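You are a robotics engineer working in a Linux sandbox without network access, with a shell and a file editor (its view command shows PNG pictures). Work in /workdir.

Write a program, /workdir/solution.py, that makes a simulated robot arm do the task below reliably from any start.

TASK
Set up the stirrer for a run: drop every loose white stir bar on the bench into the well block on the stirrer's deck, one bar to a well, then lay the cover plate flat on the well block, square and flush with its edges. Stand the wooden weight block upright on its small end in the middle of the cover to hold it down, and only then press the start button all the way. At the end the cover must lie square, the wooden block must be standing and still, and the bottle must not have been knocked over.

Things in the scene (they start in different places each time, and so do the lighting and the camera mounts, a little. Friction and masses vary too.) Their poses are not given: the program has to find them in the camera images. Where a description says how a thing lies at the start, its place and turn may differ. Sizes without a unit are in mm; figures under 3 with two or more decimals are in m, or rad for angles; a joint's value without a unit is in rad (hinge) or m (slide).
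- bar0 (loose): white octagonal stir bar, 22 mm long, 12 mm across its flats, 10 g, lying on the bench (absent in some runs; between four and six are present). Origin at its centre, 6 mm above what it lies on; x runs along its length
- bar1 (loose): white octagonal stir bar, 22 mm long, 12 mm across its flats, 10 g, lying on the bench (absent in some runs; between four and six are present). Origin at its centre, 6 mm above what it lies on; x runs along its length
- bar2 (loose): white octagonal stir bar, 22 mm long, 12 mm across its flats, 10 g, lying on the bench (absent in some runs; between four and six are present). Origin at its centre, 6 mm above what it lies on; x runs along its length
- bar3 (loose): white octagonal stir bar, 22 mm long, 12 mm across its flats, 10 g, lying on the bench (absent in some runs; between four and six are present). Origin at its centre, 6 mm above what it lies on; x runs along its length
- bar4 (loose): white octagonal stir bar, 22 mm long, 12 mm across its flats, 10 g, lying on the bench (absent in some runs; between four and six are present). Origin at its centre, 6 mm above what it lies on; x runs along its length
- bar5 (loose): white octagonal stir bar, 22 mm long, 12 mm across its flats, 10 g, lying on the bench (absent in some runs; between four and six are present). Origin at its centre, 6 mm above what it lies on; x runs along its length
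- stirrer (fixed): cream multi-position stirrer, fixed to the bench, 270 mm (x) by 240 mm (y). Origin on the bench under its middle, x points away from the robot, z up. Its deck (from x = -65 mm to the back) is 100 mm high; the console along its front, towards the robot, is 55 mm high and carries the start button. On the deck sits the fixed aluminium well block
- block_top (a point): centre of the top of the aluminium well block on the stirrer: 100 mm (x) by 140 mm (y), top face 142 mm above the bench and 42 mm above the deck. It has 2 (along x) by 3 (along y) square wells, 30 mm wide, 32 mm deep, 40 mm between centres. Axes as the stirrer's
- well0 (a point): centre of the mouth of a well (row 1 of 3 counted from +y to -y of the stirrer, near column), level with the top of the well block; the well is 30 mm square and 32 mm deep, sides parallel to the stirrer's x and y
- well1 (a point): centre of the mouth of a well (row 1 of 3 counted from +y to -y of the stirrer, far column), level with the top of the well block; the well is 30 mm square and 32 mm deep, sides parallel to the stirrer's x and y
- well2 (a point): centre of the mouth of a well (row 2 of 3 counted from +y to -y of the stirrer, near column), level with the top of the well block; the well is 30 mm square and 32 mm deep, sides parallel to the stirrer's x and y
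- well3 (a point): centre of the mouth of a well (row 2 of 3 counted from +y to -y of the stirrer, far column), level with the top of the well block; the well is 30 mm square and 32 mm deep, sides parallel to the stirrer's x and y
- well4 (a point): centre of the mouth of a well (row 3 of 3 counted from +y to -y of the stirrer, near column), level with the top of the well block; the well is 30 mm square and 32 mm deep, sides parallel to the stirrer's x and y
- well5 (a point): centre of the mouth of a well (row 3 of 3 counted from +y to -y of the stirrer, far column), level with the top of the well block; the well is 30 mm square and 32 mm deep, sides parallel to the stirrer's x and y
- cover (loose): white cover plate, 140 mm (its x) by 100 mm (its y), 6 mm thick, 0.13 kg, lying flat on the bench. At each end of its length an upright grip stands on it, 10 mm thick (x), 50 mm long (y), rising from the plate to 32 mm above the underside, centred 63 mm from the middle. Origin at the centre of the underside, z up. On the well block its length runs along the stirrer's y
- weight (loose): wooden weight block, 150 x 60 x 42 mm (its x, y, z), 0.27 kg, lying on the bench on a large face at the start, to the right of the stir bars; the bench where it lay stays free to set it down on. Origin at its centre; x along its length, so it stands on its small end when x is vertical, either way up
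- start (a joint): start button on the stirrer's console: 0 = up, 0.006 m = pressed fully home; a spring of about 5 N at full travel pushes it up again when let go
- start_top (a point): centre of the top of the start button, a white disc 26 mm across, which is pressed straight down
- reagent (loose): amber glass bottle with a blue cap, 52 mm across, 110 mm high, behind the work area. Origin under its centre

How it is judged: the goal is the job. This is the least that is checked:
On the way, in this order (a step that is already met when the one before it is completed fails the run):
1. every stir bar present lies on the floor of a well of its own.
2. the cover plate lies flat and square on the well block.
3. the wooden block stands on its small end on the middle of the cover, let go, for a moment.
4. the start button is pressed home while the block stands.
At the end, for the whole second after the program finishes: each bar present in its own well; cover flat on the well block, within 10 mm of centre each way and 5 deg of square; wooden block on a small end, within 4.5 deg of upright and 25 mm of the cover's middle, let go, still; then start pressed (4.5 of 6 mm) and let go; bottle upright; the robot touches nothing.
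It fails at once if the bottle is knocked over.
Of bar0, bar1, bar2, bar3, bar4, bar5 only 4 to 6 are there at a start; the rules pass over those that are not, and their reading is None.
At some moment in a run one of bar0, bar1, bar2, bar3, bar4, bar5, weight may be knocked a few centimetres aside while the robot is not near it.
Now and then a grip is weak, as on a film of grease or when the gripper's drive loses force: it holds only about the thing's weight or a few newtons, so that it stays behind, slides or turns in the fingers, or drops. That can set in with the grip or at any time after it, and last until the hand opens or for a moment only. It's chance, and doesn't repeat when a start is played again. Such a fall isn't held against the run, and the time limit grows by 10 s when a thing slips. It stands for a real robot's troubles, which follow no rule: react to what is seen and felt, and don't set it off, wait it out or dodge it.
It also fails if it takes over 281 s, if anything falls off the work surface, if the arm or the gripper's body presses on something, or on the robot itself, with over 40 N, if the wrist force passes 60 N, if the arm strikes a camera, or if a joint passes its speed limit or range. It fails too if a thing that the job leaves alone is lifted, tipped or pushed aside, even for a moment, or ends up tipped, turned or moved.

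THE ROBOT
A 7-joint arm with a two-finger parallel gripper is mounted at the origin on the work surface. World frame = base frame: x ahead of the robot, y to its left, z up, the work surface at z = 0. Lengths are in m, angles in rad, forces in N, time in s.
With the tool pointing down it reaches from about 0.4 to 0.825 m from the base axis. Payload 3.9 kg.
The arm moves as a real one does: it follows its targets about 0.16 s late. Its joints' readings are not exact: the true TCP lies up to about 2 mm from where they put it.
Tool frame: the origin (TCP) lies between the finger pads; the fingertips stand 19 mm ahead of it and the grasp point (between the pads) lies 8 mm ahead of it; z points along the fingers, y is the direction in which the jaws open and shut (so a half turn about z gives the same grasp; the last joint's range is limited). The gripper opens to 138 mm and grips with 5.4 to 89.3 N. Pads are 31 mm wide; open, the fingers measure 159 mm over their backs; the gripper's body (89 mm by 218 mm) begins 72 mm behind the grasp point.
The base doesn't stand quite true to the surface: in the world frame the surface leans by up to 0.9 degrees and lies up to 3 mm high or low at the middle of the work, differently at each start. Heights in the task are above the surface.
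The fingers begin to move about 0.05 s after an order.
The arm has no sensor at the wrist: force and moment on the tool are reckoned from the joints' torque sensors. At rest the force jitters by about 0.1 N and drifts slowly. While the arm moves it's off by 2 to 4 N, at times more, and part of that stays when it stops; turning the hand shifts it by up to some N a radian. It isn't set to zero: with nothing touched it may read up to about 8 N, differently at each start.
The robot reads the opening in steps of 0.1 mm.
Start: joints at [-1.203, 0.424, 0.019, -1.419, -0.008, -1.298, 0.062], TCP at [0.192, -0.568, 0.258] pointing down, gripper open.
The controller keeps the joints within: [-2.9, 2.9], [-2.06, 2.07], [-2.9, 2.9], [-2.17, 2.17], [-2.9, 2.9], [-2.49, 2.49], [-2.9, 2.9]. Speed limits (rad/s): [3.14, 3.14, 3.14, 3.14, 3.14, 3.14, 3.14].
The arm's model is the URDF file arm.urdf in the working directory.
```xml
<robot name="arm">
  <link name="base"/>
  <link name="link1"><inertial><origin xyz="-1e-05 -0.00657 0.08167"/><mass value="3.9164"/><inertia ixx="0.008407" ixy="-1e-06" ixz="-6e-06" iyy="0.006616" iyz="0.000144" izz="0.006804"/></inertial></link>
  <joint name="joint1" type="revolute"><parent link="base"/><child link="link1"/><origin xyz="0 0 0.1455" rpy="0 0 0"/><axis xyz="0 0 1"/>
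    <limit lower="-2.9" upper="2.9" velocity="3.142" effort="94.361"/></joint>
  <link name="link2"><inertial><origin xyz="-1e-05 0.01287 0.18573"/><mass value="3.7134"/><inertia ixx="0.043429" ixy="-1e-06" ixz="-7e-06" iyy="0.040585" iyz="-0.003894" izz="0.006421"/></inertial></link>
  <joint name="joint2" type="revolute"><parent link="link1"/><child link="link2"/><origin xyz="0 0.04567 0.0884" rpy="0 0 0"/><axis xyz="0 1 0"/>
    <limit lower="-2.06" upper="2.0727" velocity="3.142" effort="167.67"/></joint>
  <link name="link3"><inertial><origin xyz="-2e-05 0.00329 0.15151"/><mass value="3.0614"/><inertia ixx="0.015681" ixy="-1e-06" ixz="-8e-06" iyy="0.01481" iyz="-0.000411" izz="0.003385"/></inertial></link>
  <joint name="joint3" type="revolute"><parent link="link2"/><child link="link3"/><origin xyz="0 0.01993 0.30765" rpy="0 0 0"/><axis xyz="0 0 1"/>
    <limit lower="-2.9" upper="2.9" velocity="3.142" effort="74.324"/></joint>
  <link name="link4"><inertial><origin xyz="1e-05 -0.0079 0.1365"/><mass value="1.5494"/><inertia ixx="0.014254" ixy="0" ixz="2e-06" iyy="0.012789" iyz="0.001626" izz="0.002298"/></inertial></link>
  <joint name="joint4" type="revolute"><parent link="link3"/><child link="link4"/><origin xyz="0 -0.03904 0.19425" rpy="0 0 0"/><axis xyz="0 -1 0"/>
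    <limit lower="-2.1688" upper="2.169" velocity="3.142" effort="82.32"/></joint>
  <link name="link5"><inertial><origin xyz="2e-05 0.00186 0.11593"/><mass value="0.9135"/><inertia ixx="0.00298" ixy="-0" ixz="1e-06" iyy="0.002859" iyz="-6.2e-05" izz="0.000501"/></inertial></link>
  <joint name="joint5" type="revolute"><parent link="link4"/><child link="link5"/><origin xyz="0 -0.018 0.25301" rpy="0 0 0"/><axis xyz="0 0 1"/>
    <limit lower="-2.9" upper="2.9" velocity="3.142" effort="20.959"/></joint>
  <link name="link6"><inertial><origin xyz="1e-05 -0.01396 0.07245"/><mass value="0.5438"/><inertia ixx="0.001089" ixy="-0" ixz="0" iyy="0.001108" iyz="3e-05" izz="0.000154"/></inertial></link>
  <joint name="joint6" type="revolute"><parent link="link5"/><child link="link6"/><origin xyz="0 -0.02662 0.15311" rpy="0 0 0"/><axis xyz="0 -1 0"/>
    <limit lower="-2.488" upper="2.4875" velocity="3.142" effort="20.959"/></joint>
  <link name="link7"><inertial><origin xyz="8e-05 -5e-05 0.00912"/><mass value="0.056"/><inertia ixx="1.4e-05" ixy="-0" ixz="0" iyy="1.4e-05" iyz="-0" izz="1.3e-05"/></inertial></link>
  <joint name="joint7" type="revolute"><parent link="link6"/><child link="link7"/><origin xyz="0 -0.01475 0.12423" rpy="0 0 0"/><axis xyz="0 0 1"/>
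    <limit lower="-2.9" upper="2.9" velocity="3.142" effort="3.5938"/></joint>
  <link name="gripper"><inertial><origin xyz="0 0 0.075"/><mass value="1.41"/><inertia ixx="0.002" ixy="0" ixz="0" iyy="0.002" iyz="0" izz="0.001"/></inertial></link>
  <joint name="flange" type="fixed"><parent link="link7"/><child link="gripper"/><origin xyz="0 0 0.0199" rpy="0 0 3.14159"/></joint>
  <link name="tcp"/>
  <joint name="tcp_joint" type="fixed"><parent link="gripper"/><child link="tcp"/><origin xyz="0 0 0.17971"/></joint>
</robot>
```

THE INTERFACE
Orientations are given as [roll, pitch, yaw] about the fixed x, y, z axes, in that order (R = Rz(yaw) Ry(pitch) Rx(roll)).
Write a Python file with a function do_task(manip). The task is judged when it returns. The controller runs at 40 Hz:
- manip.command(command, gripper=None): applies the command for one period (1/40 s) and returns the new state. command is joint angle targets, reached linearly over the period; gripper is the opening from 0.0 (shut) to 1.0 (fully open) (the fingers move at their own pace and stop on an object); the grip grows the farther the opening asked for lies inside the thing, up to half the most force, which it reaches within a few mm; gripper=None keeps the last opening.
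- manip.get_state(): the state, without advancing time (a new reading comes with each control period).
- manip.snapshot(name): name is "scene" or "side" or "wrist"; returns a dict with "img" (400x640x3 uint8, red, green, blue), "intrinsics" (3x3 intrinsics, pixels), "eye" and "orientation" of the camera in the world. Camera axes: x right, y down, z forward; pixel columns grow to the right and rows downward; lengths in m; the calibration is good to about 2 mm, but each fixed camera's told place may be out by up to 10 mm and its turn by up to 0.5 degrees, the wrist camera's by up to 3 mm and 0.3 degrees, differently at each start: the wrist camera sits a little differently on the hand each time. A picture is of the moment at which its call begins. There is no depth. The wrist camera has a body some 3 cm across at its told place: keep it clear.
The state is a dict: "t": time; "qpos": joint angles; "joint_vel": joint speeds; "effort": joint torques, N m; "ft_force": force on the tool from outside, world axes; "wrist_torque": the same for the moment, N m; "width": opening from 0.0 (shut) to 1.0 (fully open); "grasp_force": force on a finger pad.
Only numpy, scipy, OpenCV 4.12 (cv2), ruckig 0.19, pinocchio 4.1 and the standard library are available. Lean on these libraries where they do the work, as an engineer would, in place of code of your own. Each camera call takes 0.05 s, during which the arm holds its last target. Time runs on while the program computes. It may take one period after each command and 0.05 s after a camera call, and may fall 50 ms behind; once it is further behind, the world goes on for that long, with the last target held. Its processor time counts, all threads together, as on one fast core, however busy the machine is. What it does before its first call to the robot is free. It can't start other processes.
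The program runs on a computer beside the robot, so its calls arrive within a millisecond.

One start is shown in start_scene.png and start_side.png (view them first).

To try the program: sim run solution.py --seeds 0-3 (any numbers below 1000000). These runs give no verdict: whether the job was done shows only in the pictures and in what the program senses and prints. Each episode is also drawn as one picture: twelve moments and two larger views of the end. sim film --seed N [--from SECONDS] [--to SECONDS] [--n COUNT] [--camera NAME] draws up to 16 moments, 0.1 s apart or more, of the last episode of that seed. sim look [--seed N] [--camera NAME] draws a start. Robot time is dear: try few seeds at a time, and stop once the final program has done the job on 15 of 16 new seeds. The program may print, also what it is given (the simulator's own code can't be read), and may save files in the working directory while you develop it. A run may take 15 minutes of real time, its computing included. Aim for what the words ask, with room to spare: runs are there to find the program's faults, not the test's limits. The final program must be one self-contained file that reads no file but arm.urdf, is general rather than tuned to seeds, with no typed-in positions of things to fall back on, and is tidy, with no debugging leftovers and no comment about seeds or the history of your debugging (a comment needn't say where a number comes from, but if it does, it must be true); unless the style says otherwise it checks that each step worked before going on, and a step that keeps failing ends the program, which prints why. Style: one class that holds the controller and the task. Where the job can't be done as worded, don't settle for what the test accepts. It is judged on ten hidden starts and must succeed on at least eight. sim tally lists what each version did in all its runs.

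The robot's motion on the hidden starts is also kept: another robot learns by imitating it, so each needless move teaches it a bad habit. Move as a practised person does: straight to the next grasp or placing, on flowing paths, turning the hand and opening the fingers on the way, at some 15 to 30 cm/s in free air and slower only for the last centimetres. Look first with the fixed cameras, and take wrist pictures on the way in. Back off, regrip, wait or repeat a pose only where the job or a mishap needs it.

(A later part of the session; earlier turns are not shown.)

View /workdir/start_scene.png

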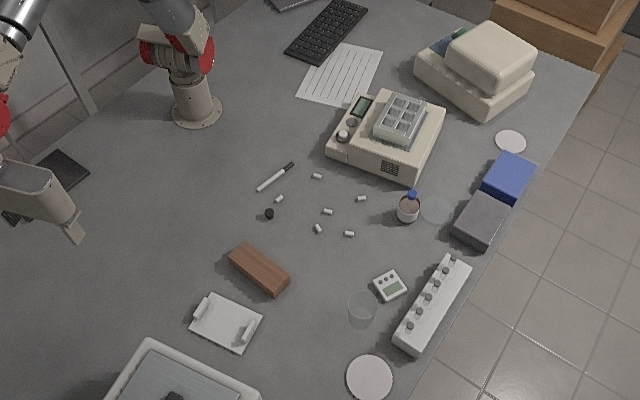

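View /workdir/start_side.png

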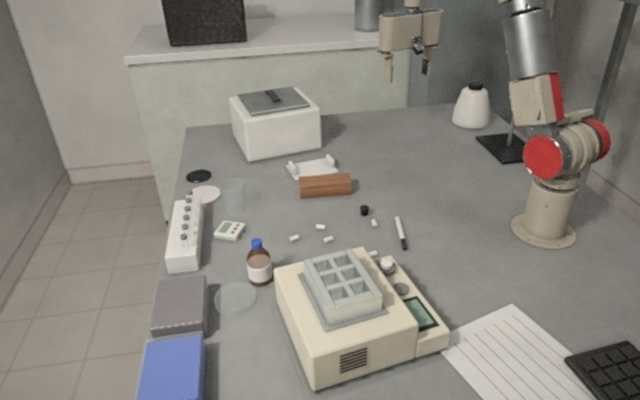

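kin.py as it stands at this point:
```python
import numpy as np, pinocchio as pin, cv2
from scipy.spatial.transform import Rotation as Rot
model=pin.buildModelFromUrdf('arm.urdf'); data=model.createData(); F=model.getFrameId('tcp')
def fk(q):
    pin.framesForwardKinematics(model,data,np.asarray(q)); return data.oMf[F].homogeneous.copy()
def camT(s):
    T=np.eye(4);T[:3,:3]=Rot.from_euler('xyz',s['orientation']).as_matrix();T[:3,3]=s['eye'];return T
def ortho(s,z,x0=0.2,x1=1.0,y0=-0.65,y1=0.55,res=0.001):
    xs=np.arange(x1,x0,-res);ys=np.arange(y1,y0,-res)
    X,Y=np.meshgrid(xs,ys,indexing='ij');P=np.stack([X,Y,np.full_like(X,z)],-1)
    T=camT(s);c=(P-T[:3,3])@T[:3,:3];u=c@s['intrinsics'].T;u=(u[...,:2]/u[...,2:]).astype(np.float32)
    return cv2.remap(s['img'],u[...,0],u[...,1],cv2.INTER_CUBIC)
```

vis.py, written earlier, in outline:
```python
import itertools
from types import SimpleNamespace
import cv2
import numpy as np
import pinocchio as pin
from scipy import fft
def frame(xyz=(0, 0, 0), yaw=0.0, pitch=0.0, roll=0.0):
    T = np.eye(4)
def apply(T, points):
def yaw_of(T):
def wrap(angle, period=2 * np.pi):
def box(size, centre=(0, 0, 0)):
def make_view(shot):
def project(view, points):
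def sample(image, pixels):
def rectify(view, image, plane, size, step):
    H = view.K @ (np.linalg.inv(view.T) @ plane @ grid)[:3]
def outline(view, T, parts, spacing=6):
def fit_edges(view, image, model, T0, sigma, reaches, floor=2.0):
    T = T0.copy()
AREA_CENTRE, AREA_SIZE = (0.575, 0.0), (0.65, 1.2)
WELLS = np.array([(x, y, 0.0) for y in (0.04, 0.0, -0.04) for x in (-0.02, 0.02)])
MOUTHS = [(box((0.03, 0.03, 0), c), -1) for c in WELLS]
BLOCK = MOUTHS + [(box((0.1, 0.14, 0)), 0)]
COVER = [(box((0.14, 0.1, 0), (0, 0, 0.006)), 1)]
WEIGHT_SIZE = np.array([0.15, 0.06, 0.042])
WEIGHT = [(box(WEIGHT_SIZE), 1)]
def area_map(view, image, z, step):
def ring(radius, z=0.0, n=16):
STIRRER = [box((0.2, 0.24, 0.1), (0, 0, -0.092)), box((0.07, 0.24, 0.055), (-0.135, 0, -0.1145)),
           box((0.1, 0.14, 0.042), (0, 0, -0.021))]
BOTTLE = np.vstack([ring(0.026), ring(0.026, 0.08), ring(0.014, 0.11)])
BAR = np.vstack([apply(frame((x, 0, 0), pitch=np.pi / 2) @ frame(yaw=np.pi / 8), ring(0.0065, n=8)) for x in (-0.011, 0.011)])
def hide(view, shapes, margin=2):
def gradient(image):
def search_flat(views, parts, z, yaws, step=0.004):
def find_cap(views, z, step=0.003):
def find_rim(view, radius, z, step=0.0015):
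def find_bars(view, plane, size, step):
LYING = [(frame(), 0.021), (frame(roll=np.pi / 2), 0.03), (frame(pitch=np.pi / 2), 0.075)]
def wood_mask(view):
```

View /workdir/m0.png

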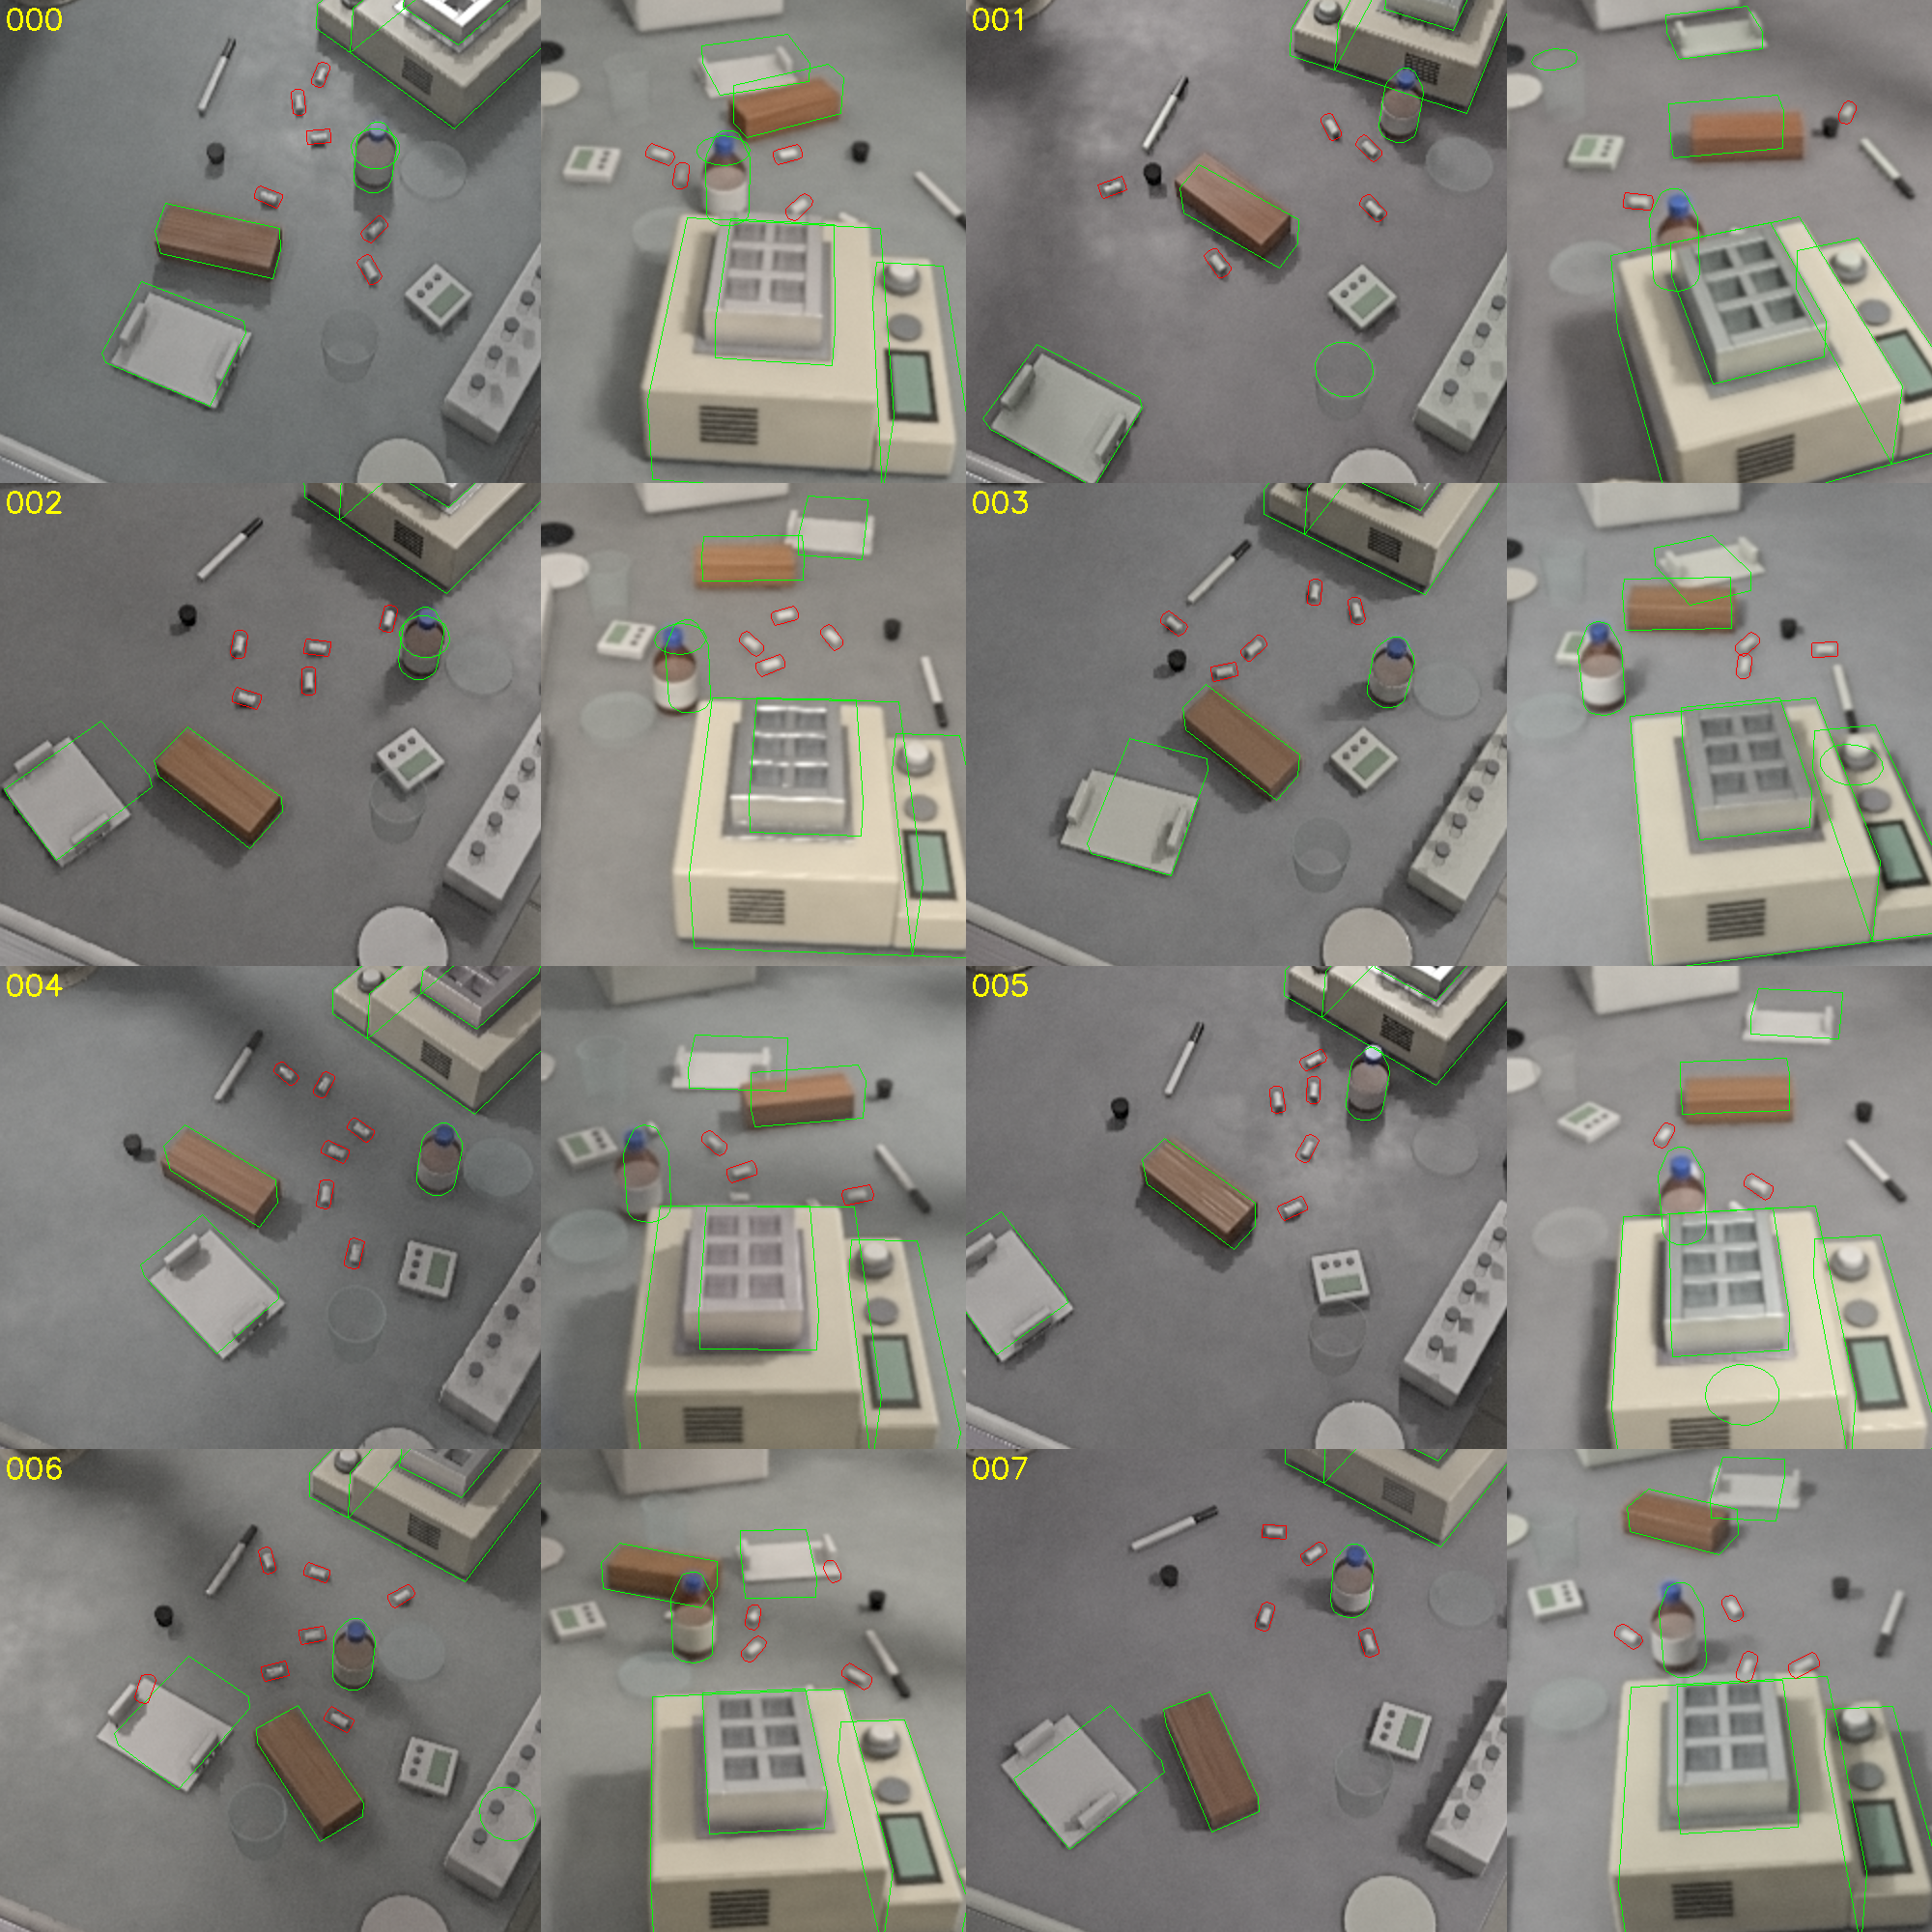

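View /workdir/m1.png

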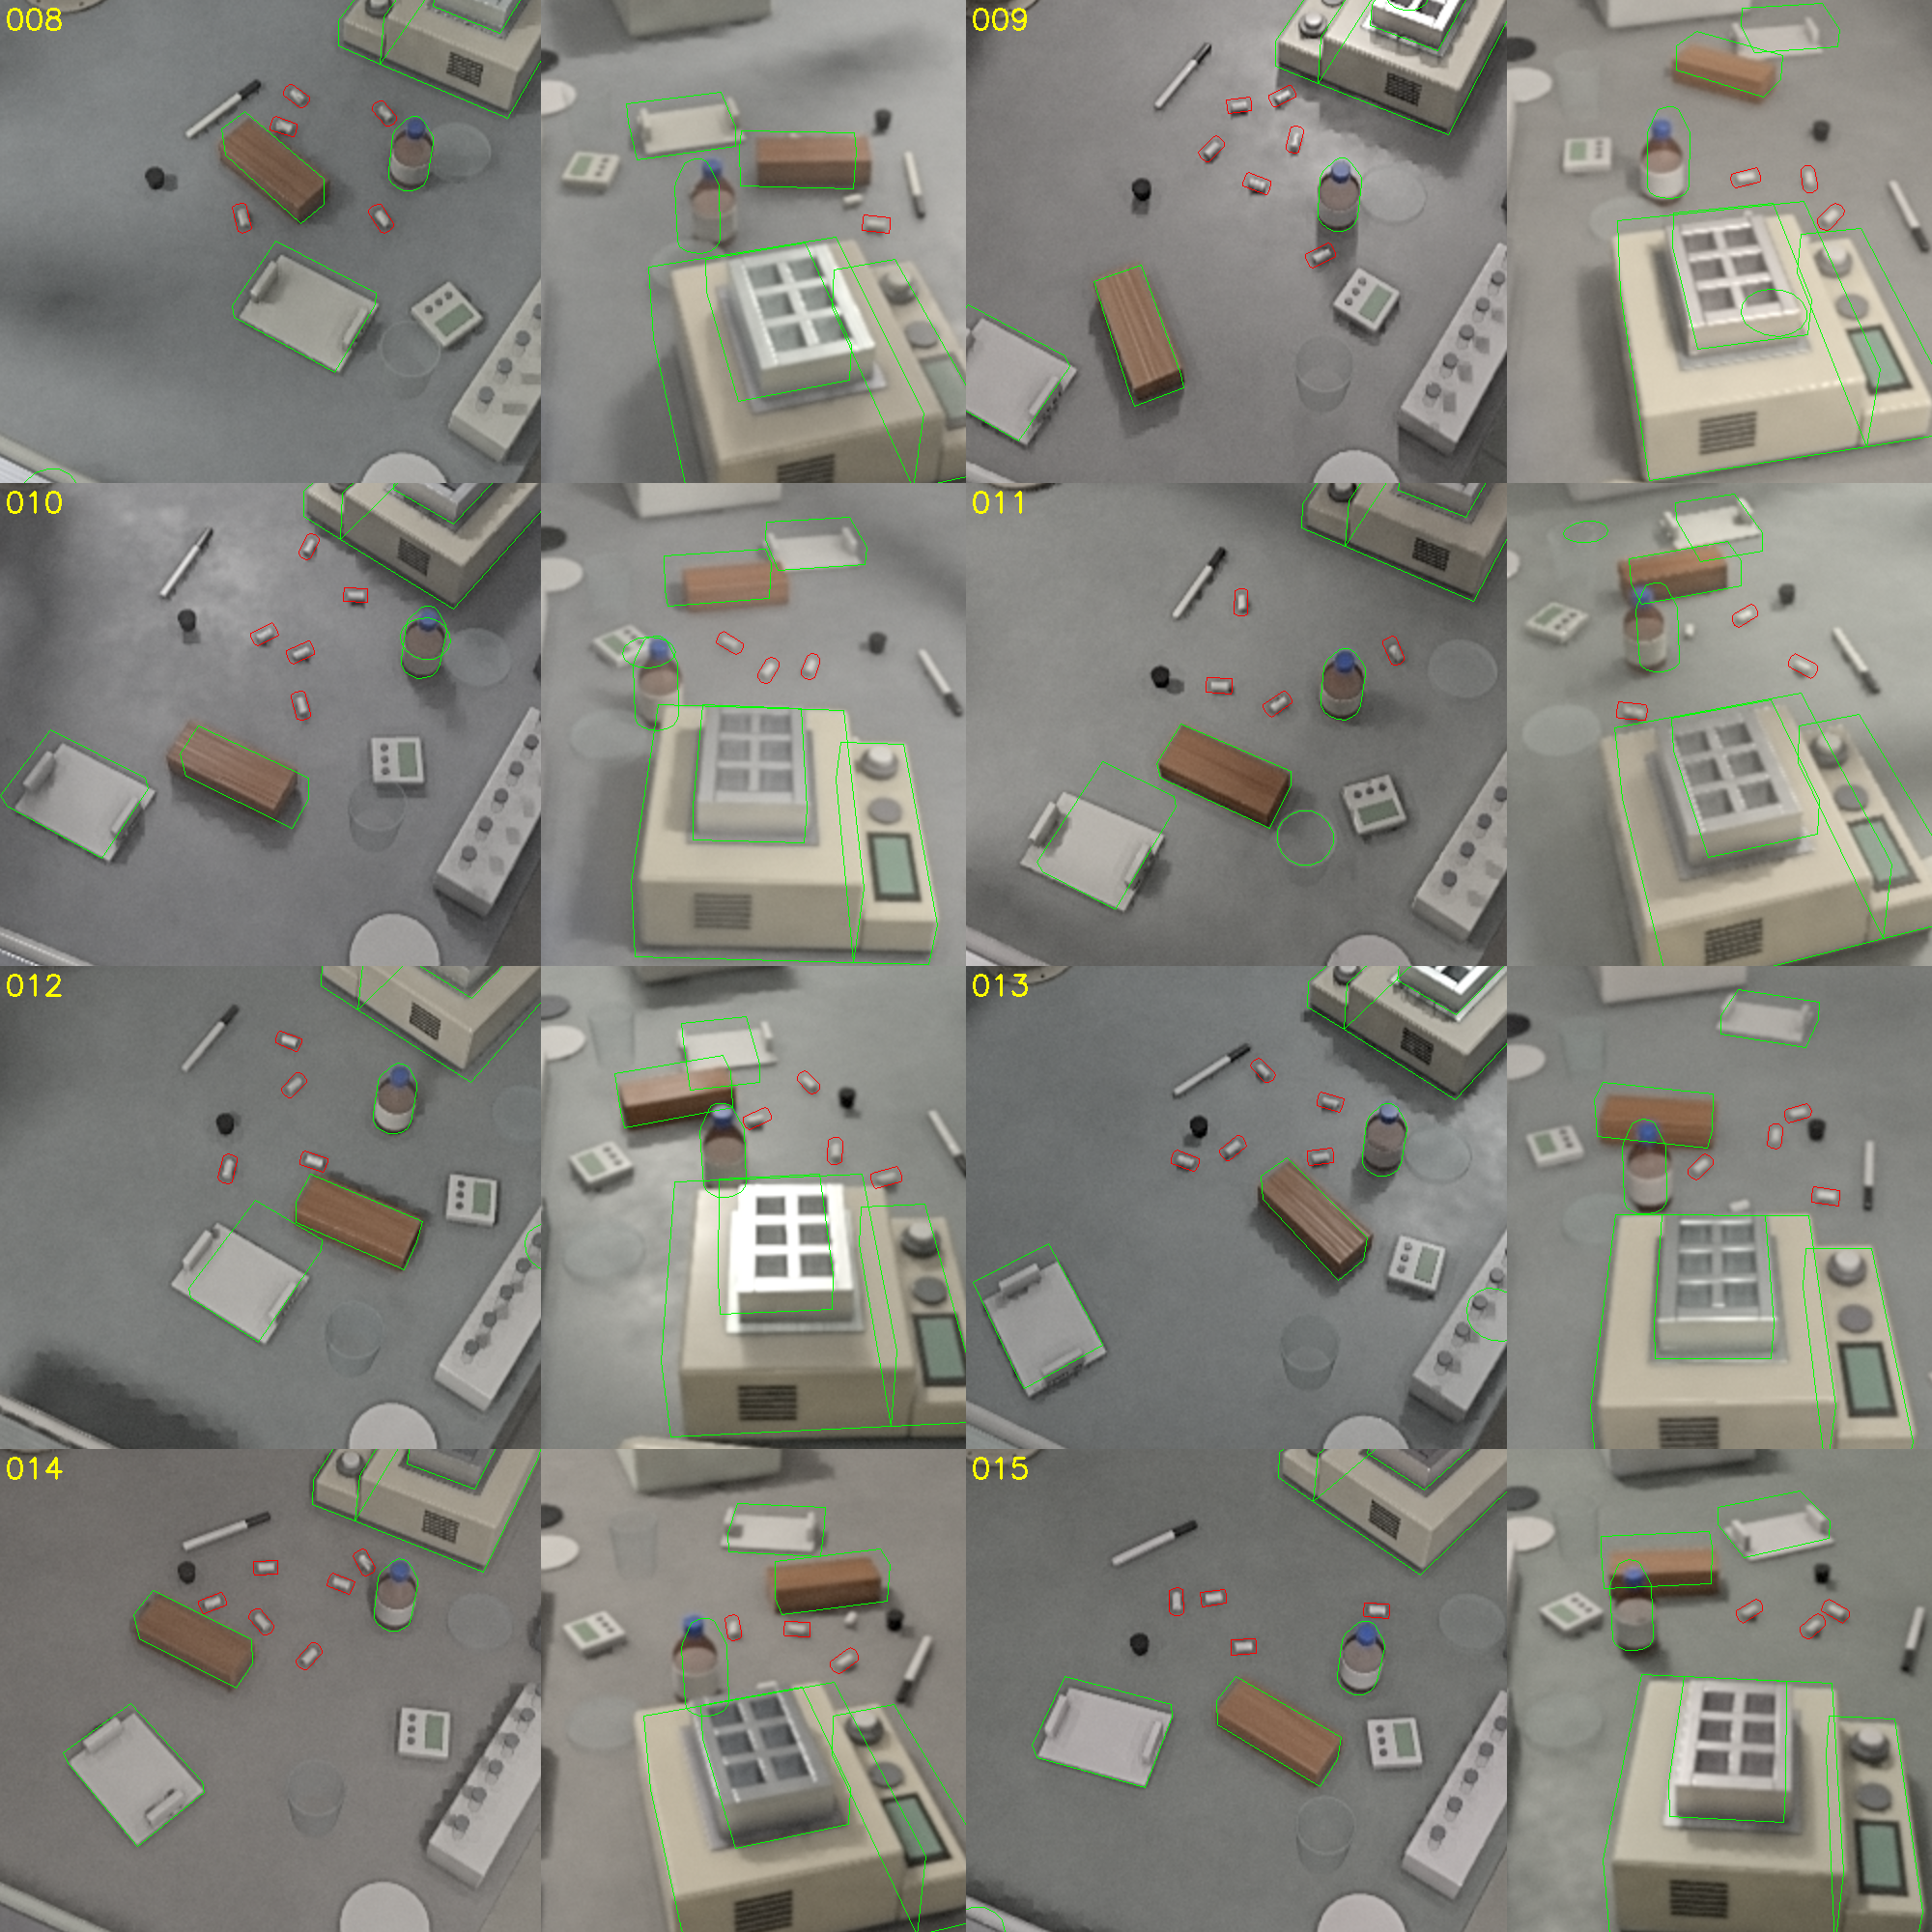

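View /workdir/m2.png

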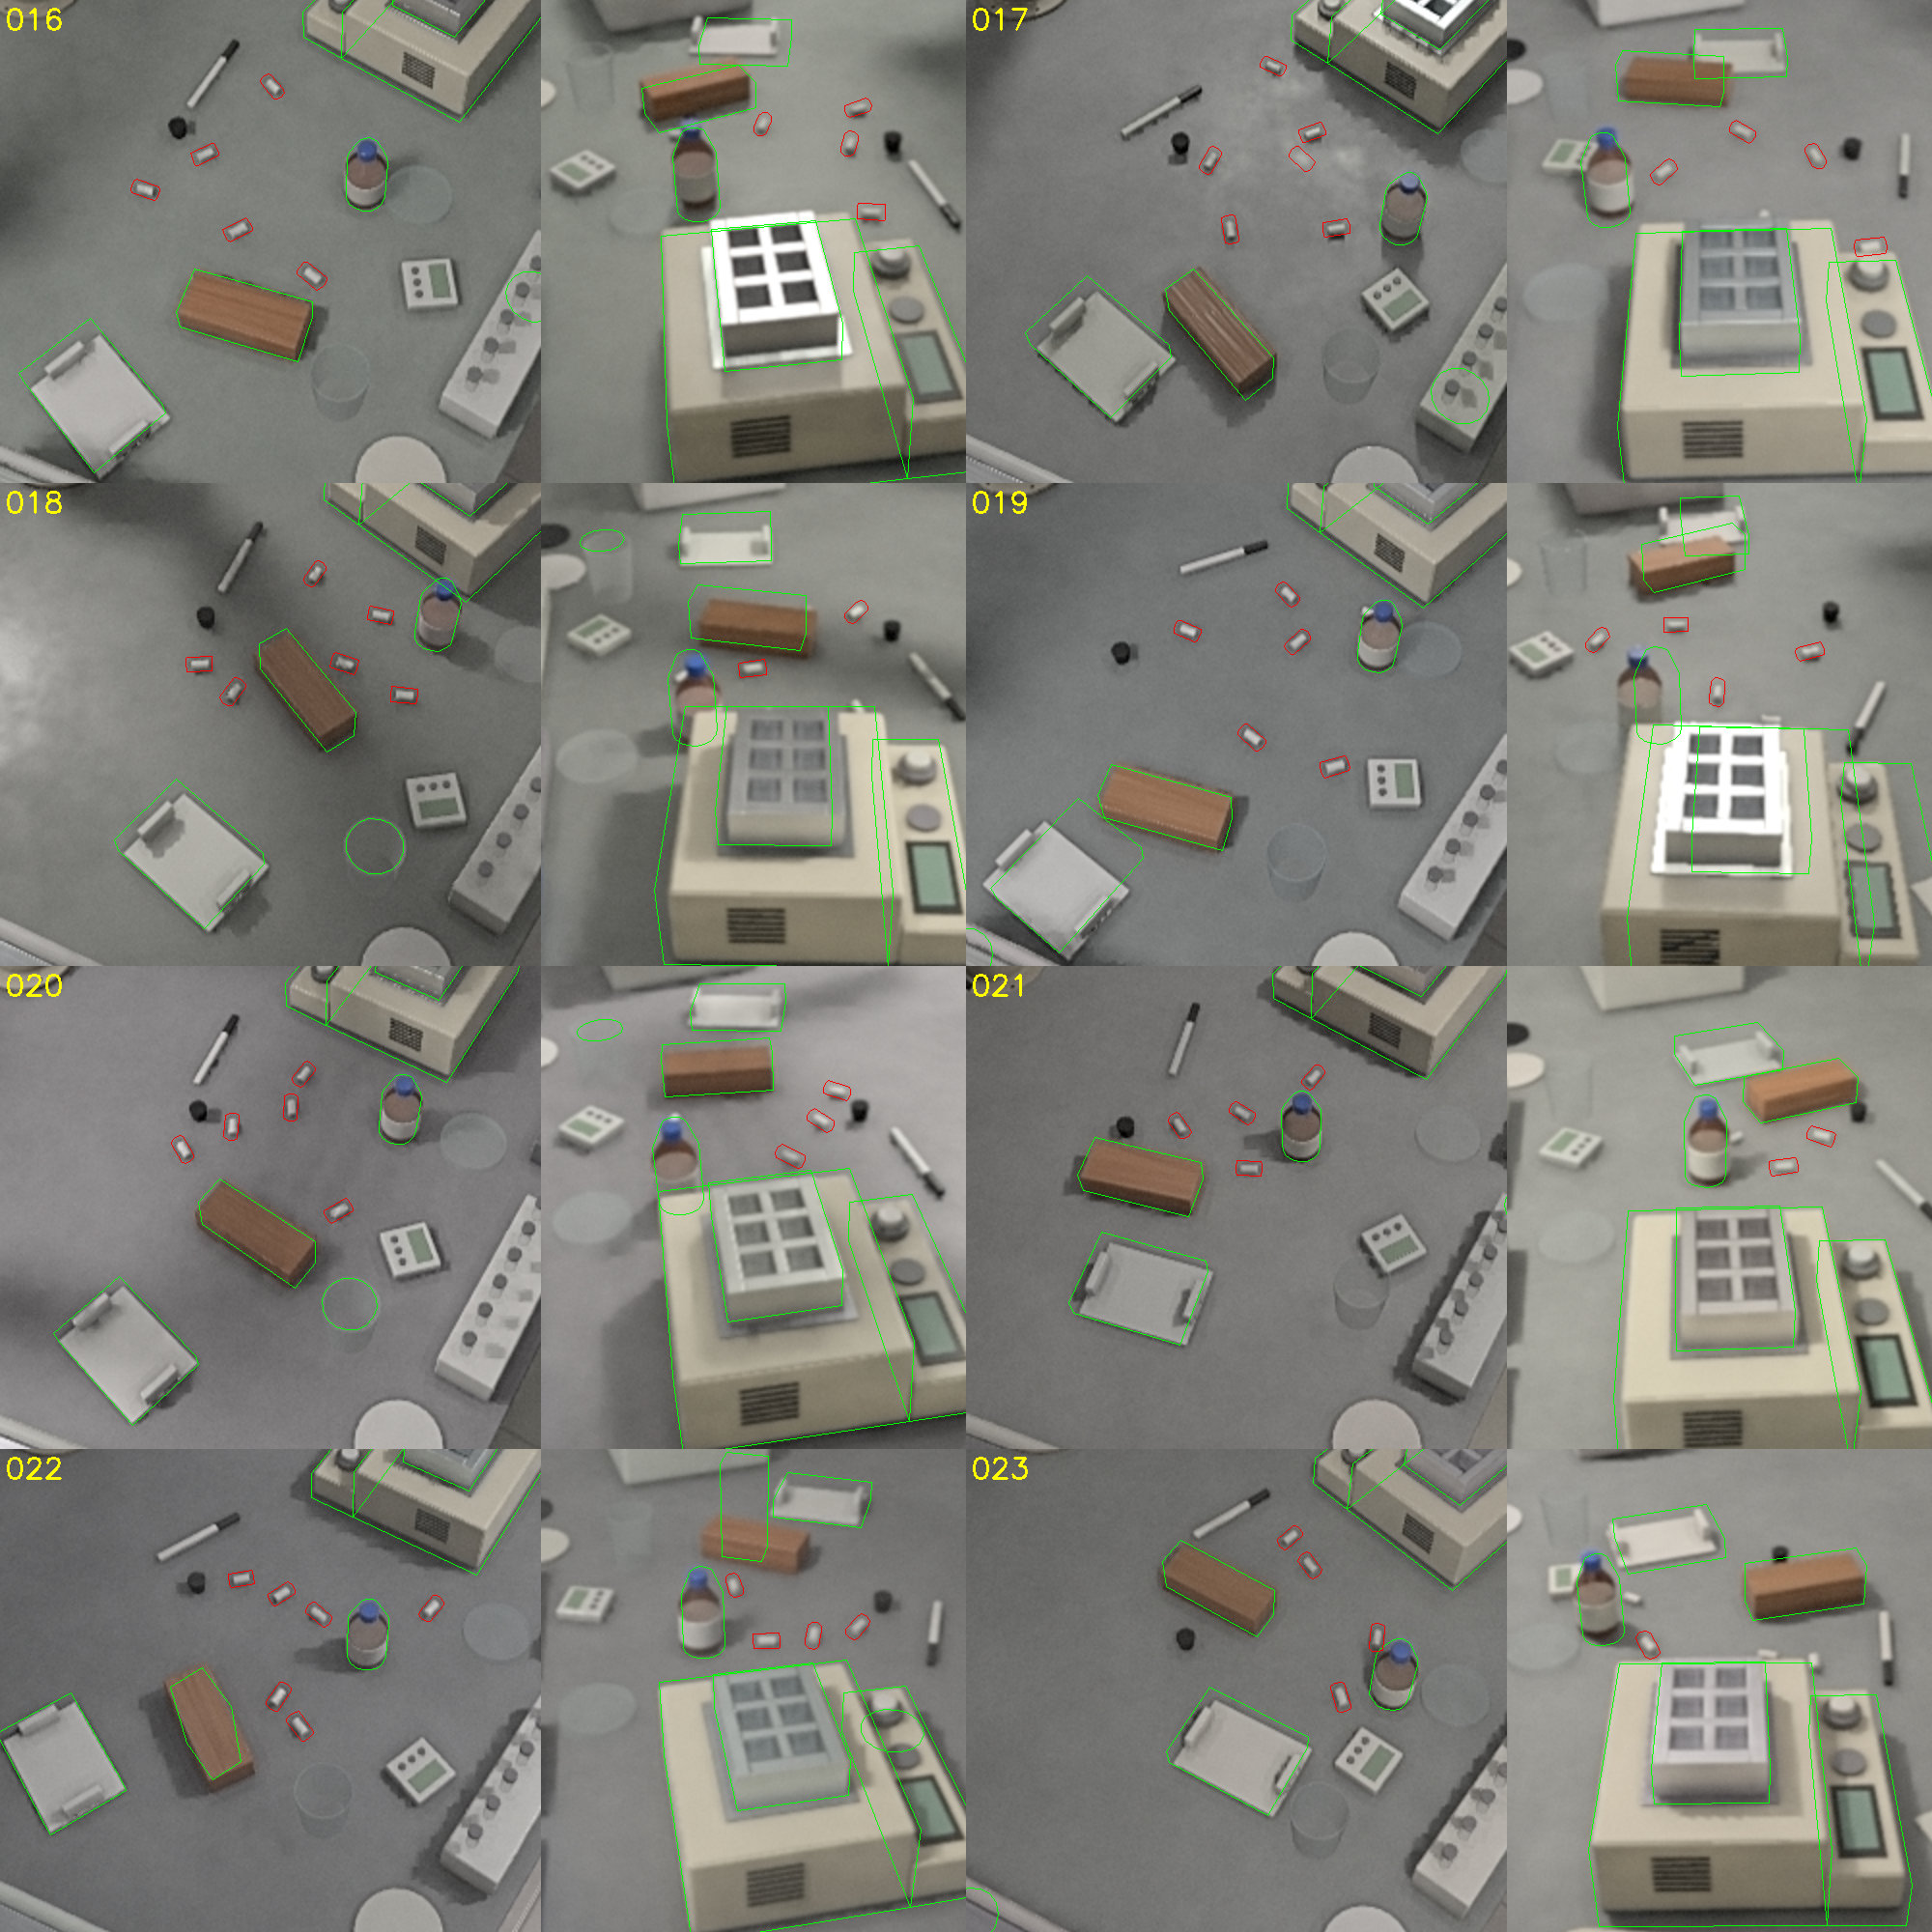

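```bash
cd /workdir; export OPENBLAS_NUM_THREADS=1; cat > a8.py <<'E'
from kin import *
from vis import frame
np.set_printoptions(precision=2,suppress=True,linewidth=170)
A=[0,1,3,4,5,6]
def ik(p,q,n=6):
    G=frame(p[:3],p[3],p[4],np.pi);q=q.copy()
    for i in range(n):
        T=fk(q);e=np.r_[G[:3,3]-T[:3,3],pin.log3(G[:3,:3]@T[:3,:3].T)]
        J=pin.computeFrameJacobian(model,data,q,F,pin.LOCAL_WORLD_ALIGNED)[:,A]
        q[A]+=np.linalg.solve(J.T@J+1e-5*np.eye(6),J.T@e)
    return q,np.abs(e).max()
def path(ps,q):
    Q=[];E=0
    for a,b in zip(ps,ps[1:]):
        for s in np.linspace(0,1,41)[1:]:
            q,e=ik(np.array(a)+s*(np.array(b)-a),q);Q.append(q);E=max(E,e)
    return np.array(Q),E
q0=np.array([-1.203,0.424,0.019,-1.419,-0.008,-1.298,0.062]);r=np.radians
for W in([.45,-.1,.03,0],[.66,-.22,.03,-.4],[.55,-.3,.03,.4]):
  for t0,t1,yaw in [(0,-90,60),(0,-90,75),(0,-90,90),(0,-90,110),(20,-70,60),(20,-70,90),(45,-45,20),(0,90,-90),(-20,70,-90),(-20,70,-70),(-30,60,-70),(-30,60,-90),(-45,45,-60),(-45,45,-30)]:
    w=W+[r(t0)];Q,_=path([[.192,-.568,.258,-1.244,0],w],q0)
    up=np.array(w);up[2]=.25
    pl=[.595,.25,.235,r(yaw),r(t1)]
    Q,E=path([w,up,pl,[.46,.18,.12,0,0]],Q[-1])
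    d=np.abs(np.diff(Q,axis=0))
    print(W[:2],t0,t1,yaw,f'{E:.0e}','q',Q[79],'travel',d[39:79].sum(0).sum().round(1),d[79:].sum().round(1),'peak',(d[39:79].max()*40).round(1),(d[79:].max()*40).round(1),'max',np.abs(Q).max(0)[[3,4,5,6]])
E
python a8.py
```

```text
[0.45, -0.1] 0 -90 60 3e-08 q [-0.14  0.68  0.02 -2.08  1.94 -1.41 -2.78] travel 8.0 10.3 peak 6.1 27.5 max [2.27 2.09 1.41 2.78]
[0.45, -0.1] 0 -90 75 4e-12 q [-0.16  0.74  0.02 -1.86  1.66 -1.5  -2.6 ] travel 7.5 9.4 peak 5.1 14.1 max [2.19 1.78 1.5  2.61]
[0.45, -0.1] 0 -90 90 2e-13 q [-0.14  0.83  0.02 -1.62  1.46 -1.64 -2.45] travel 7.3 9.1 peak 4.7 10.9 max [2.15 1.55 1.64 2.47]
[0.45, -0.1] 0 -90 110 2e-14 q [-0.08  0.97  0.02 -1.27  1.29 -1.89 -2.28] travel 7.5 9.2 peak 4.6 9.2 max [2.11 1.33 1.89 2.36]
[0.45, -0.1] 20 -70 60 3e-13 q [-0.08  0.45  0.02 -2.01  1.7  -1.   -2.41] travel 7.0 7.6 peak 5.0 9.2 max [2.13 1.7  1.55 2.41]
[0.45, -0.1] 20 -70 90 2e-15 q [-0.1   0.65  0.02 -1.6   1.24 -1.41 -2.24] travel 6.5 7.4 peak 3.8 6.4 max [2.07 1.25 1.55 2.24]
[0.45, -0.1] 45 -45 20 5e-07 q [ 0.36  0.2   0.02 -2.16 -1.85 -0.02  1.87] travel 7.8 4.8 peak 42.7 22.4 max [2.16 1.85 1.97 1.87]
[0.45, -0.1] 0 90 -90 4e-16 q [-0.14  0.83  0.02 -1.62  1.46 -1.64  0.69] travel 5.4 4.9 peak 2.5 2.3 max [2.06 1.46 1.85 0.87]
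[0.45, -0.1] -20 70 -90 3e-15 q [-0.1   0.65  0.02 -1.6   1.24 -1.41  0.9 ] travel 5.8 4.3 peak 4.5 1.9 max [2.3  1.24 1.62 1.  ]
[0.45, -0.1] -20 70 -70 3e-15 q [-0.05  0.81  0.02 -1.28  1.06 -1.7   0.95] travel 5.6 4.2 peak 3.9 1.9 max [2.3  1.06 1.77 0.96]
[0.45, -0.1] -30 60 -70 7e-13 q [-0.01  0.74  0.02 -1.28  0.94 -1.61  1.02] travel 6.1 3.9 peak 6.1 1.7 max [2.37 1.94 1.67 2.31]
[0.45, -0.1] -30 60 -90 7e-13 q [-0.05  0.58  0.02 -1.57  1.1  -1.31  1.04] travel 6.3 4.0 peak 7.0 1.7 max [2.37 1.94 1.51 2.31]
[0.45, -0.1] -45 45 -60 4e-12 q [ 0.1   0.72  0.02 -1.16  0.69 -1.63  1.07] travel 8.2 3.5 peak 14.8 1.4 max [2.59 2.53 1.63 3.12]
[0.45, -0.1] -45 45 -30 1e-12 q [ 0.2   0.93  0.02 -0.76  0.54 -2.03  0.83] travel 8.5 4.0 peak 12.3 1.4 max [2.59 2.53 2.03 3.12]
[0.66, -0.22] 0 -90 60 3e-08 q [-0.14  0.68  0.02 -2.08  1.94 -1.41 -2.78] travel 9.4 10.3 peak 8.1 27.5 max [2.27 2.09 1.41 2.78]
[0.66, -0.22] 0 -90 75 4e-12 q [-0.16  0.74  0.02 -1.86  1.66 -1.5  -2.6 ] travel 8.7 9.4 peak 6.4 14.1 max [2.19 1.78 1.5  2.61]
[0.66, -0.22] 0 -90 90 2e-13 q [-0.14  0.83  0.02 -1.62  1.46 -1.64 -2.45] travel 8.4 9.1 peak 5.7 10.9 max [2.15 1.55 1.64 2.47]
[0.66, -0.22] 0 -90 110 2e-14 q [-0.08  0.97  0.02 -1.27  1.29 -1.89 -2.28] travel 8.4 9.2 peak 5.3 9.2 max [2.11 1.33 1.89 2.36]
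[0.66, -0.22] 20 -70 60 3e-13 q [-0.08  0.45  0.02 -2.01  1.7  -1.   -2.41] travel 8.9 7.6 peak 5.7 9.2 max [2.13 1.7  1.96 2.41]
[0.66, -0.22] 20 -70 90 2e-15 q [-0.1   0.65  0.02 -1.6   1.24 -1.41 -2.24] travel 8.1 7.4 peak 4.2 6.4 max [2.07 1.25 1.96 2.24]
[0.66, -0.22] 45 -45 20 3e+00 q [  53.82    6.07    0.02    2.16  114.55 -219.98 -255.86] travel 18.0 4.4 peak 58.3 13.4 max [ 30.93 118.26 222.53 288.86]
[0.66, -0.22] 0 90 -90 4e-16 q [-0.14  0.83  0.02 -1.62  1.46 -1.64  0.69] travel 4.9 4.9 peak 2.2 2.3 max [1.9  1.46 1.95 0.95]
[0.66, -0.22] -20 70 -90 4e-16 q [-0.1   0.65  0.02 -1.6   1.24 -1.41  0.9 ] travel 4.8 4.3 peak 2.3 1.9 max [1.9  1.24 1.67 1.05]
[0.66, -0.22] -20 70 -70 4e-16 q [-0.05  0.81  0.02 -1.28  1.06 -1.7   0.95] travel 4.4 4.2 peak 2.3 1.9 max [1.9  1.06 1.81 0.98]
[0.66, -0.22] -30 60 -70 1e-09 q [-0.01  0.74  0.02 -1.28  0.94 -1.61  1.02] travel 4.5 3.9 peak 2.4 1.7 max [1.98 1.23 1.69 1.32]
[0.66, -0.22] -30 60 -90 1e-09 q [-0.05  0.58  0.02 -1.57  1.1  -1.31  1.04] travel 4.9 4.0 peak 2.5 1.7 max [1.98 1.23 1.55 1.32]
[0.66, -0.22] -45 45 -60 6e-10 q [ 0.1   0.72  0.02 -1.16  0.69 -1.63  1.07] travel 5.5 3.5 peak 7.8 1.4 max [2.09 3.1  1.63 3.1 ]
[0.66, -0.22] -45 45 -30 6e-10 q [ 0.2   0.93  0.02 -0.76  0.54 -2.03  0.83] travel 6.5 4.0 peak 9.6 1.4 max [2.09 3.1  2.03 3.1 ]
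[0.55, -0.3] 0 -90 60 3e-08 q [-0.14  0.68  0.02 -2.08  1.94 -1.41 -2.78] travel 6.7 10.3 peak 2.7 27.5 max [2.27 2.09 1.41 2.78]
[0.55, -0.3] 0 -90 75 4e-12 q [-0.16  0.74  0.02 -1.86  1.66 -1.5  -2.6 ] travel 6.0 9.4 peak 2.4 14.1 max [2.19 1.78 1.5  2.61]
[0.55, -0.3] 0 -90 90 2e-13 q [-0.14  0.83  0.02 -1.62  1.46 -1.64 -2.45] travel 5.7 9.1 peak 2.4 10.9 max [2.15 1.55 1.64 2.47]
[0.55, -0.3] 0 -90 110 2e-14 q [-0.08  0.97  0.02 -1.27  1.29 -1.89 -2.28] travel 5.7 9.2 peak 2.5 9.2 max [2.11 1.33 1.89 2.36]
[0.55, -0.3] 20 -70 60 3e-13 q [-0.08  0.45  0.02 -2.01  1.7  -1.   -2.41] travel 6.4 7.6 peak 2.9 9.2 max [2.13 1.7  1.61 2.41]
[0.55, -0.3] 20 -70 90 2e-15 q [-0.1   0.65  0.02 -1.6   1.24 -1.41 -2.24] travel 5.6 7.4 peak 2.2 6.4 max [2.07 1.25 1.61 2.24]
[0.55, -0.3] 45 -45 20 2e-07 q [ 0.36  0.2   0.02 -2.16 -1.85 -0.02  1.87] travel 9.7 4.8 peak 47.9 22.4 max [2.16 1.85 1.98 1.87]
[0.55, -0.3] 0 90 -90 4e-16 q [-0.14  0.83  0.02 -1.62  1.46 -1.64  0.69] travel 6.8 4.9 peak 3.6 2.3 max [1.9  1.46 2.1  0.89]
[0.55, -0.3] -20 70 -90 5e-16 q [-0.1   0.65  0.02 -1.6   1.24 -1.41  0.9 ] travel 6.9 4.3 peak 4.7 1.9 max [1.9  1.24 1.8  1.37]
[0.55, -0.3] -20 70 -70 5e-16 q [-0.05  0.81  0.02 -1.28  1.06 -1.7   0.95] travel 6.5 4.2 peak 4.3 1.9 max [1.9  1.06 1.92 1.37]
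[0.55, -0.3] -30 60 -70 4e-16 q [-0.01  0.74  0.02 -1.28  0.94 -1.61  1.02] travel 7.0 3.9 peak 4.9 1.7 max [1.9  0.94 1.78 1.75]
[0.55, -0.3] -30 60 -90 4e-16 q [-0.05  0.58  0.02 -1.57  1.1  -1.31  1.04] travel 7.3 4.0 peak 5.4 1.7 max [1.9  1.1  1.65 1.75]
[0.55, -0.3] -45 45 -60 4e-16 q [ 0.1   0.72  0.02 -1.16  0.69 -1.63  1.07] travel 8.1 3.5 peak 6.0 1.4 max [1.9  1.25 1.67 2.27]
[0.55, -0.3] -45 45 -30 4e-16 q [ 0.2   0.93  0.02 -0.76  0.54 -2.03  0.83] travel 8.5 4.0 peak 4.9 1.4 max [1.9  1.25 2.03 2.27]
```

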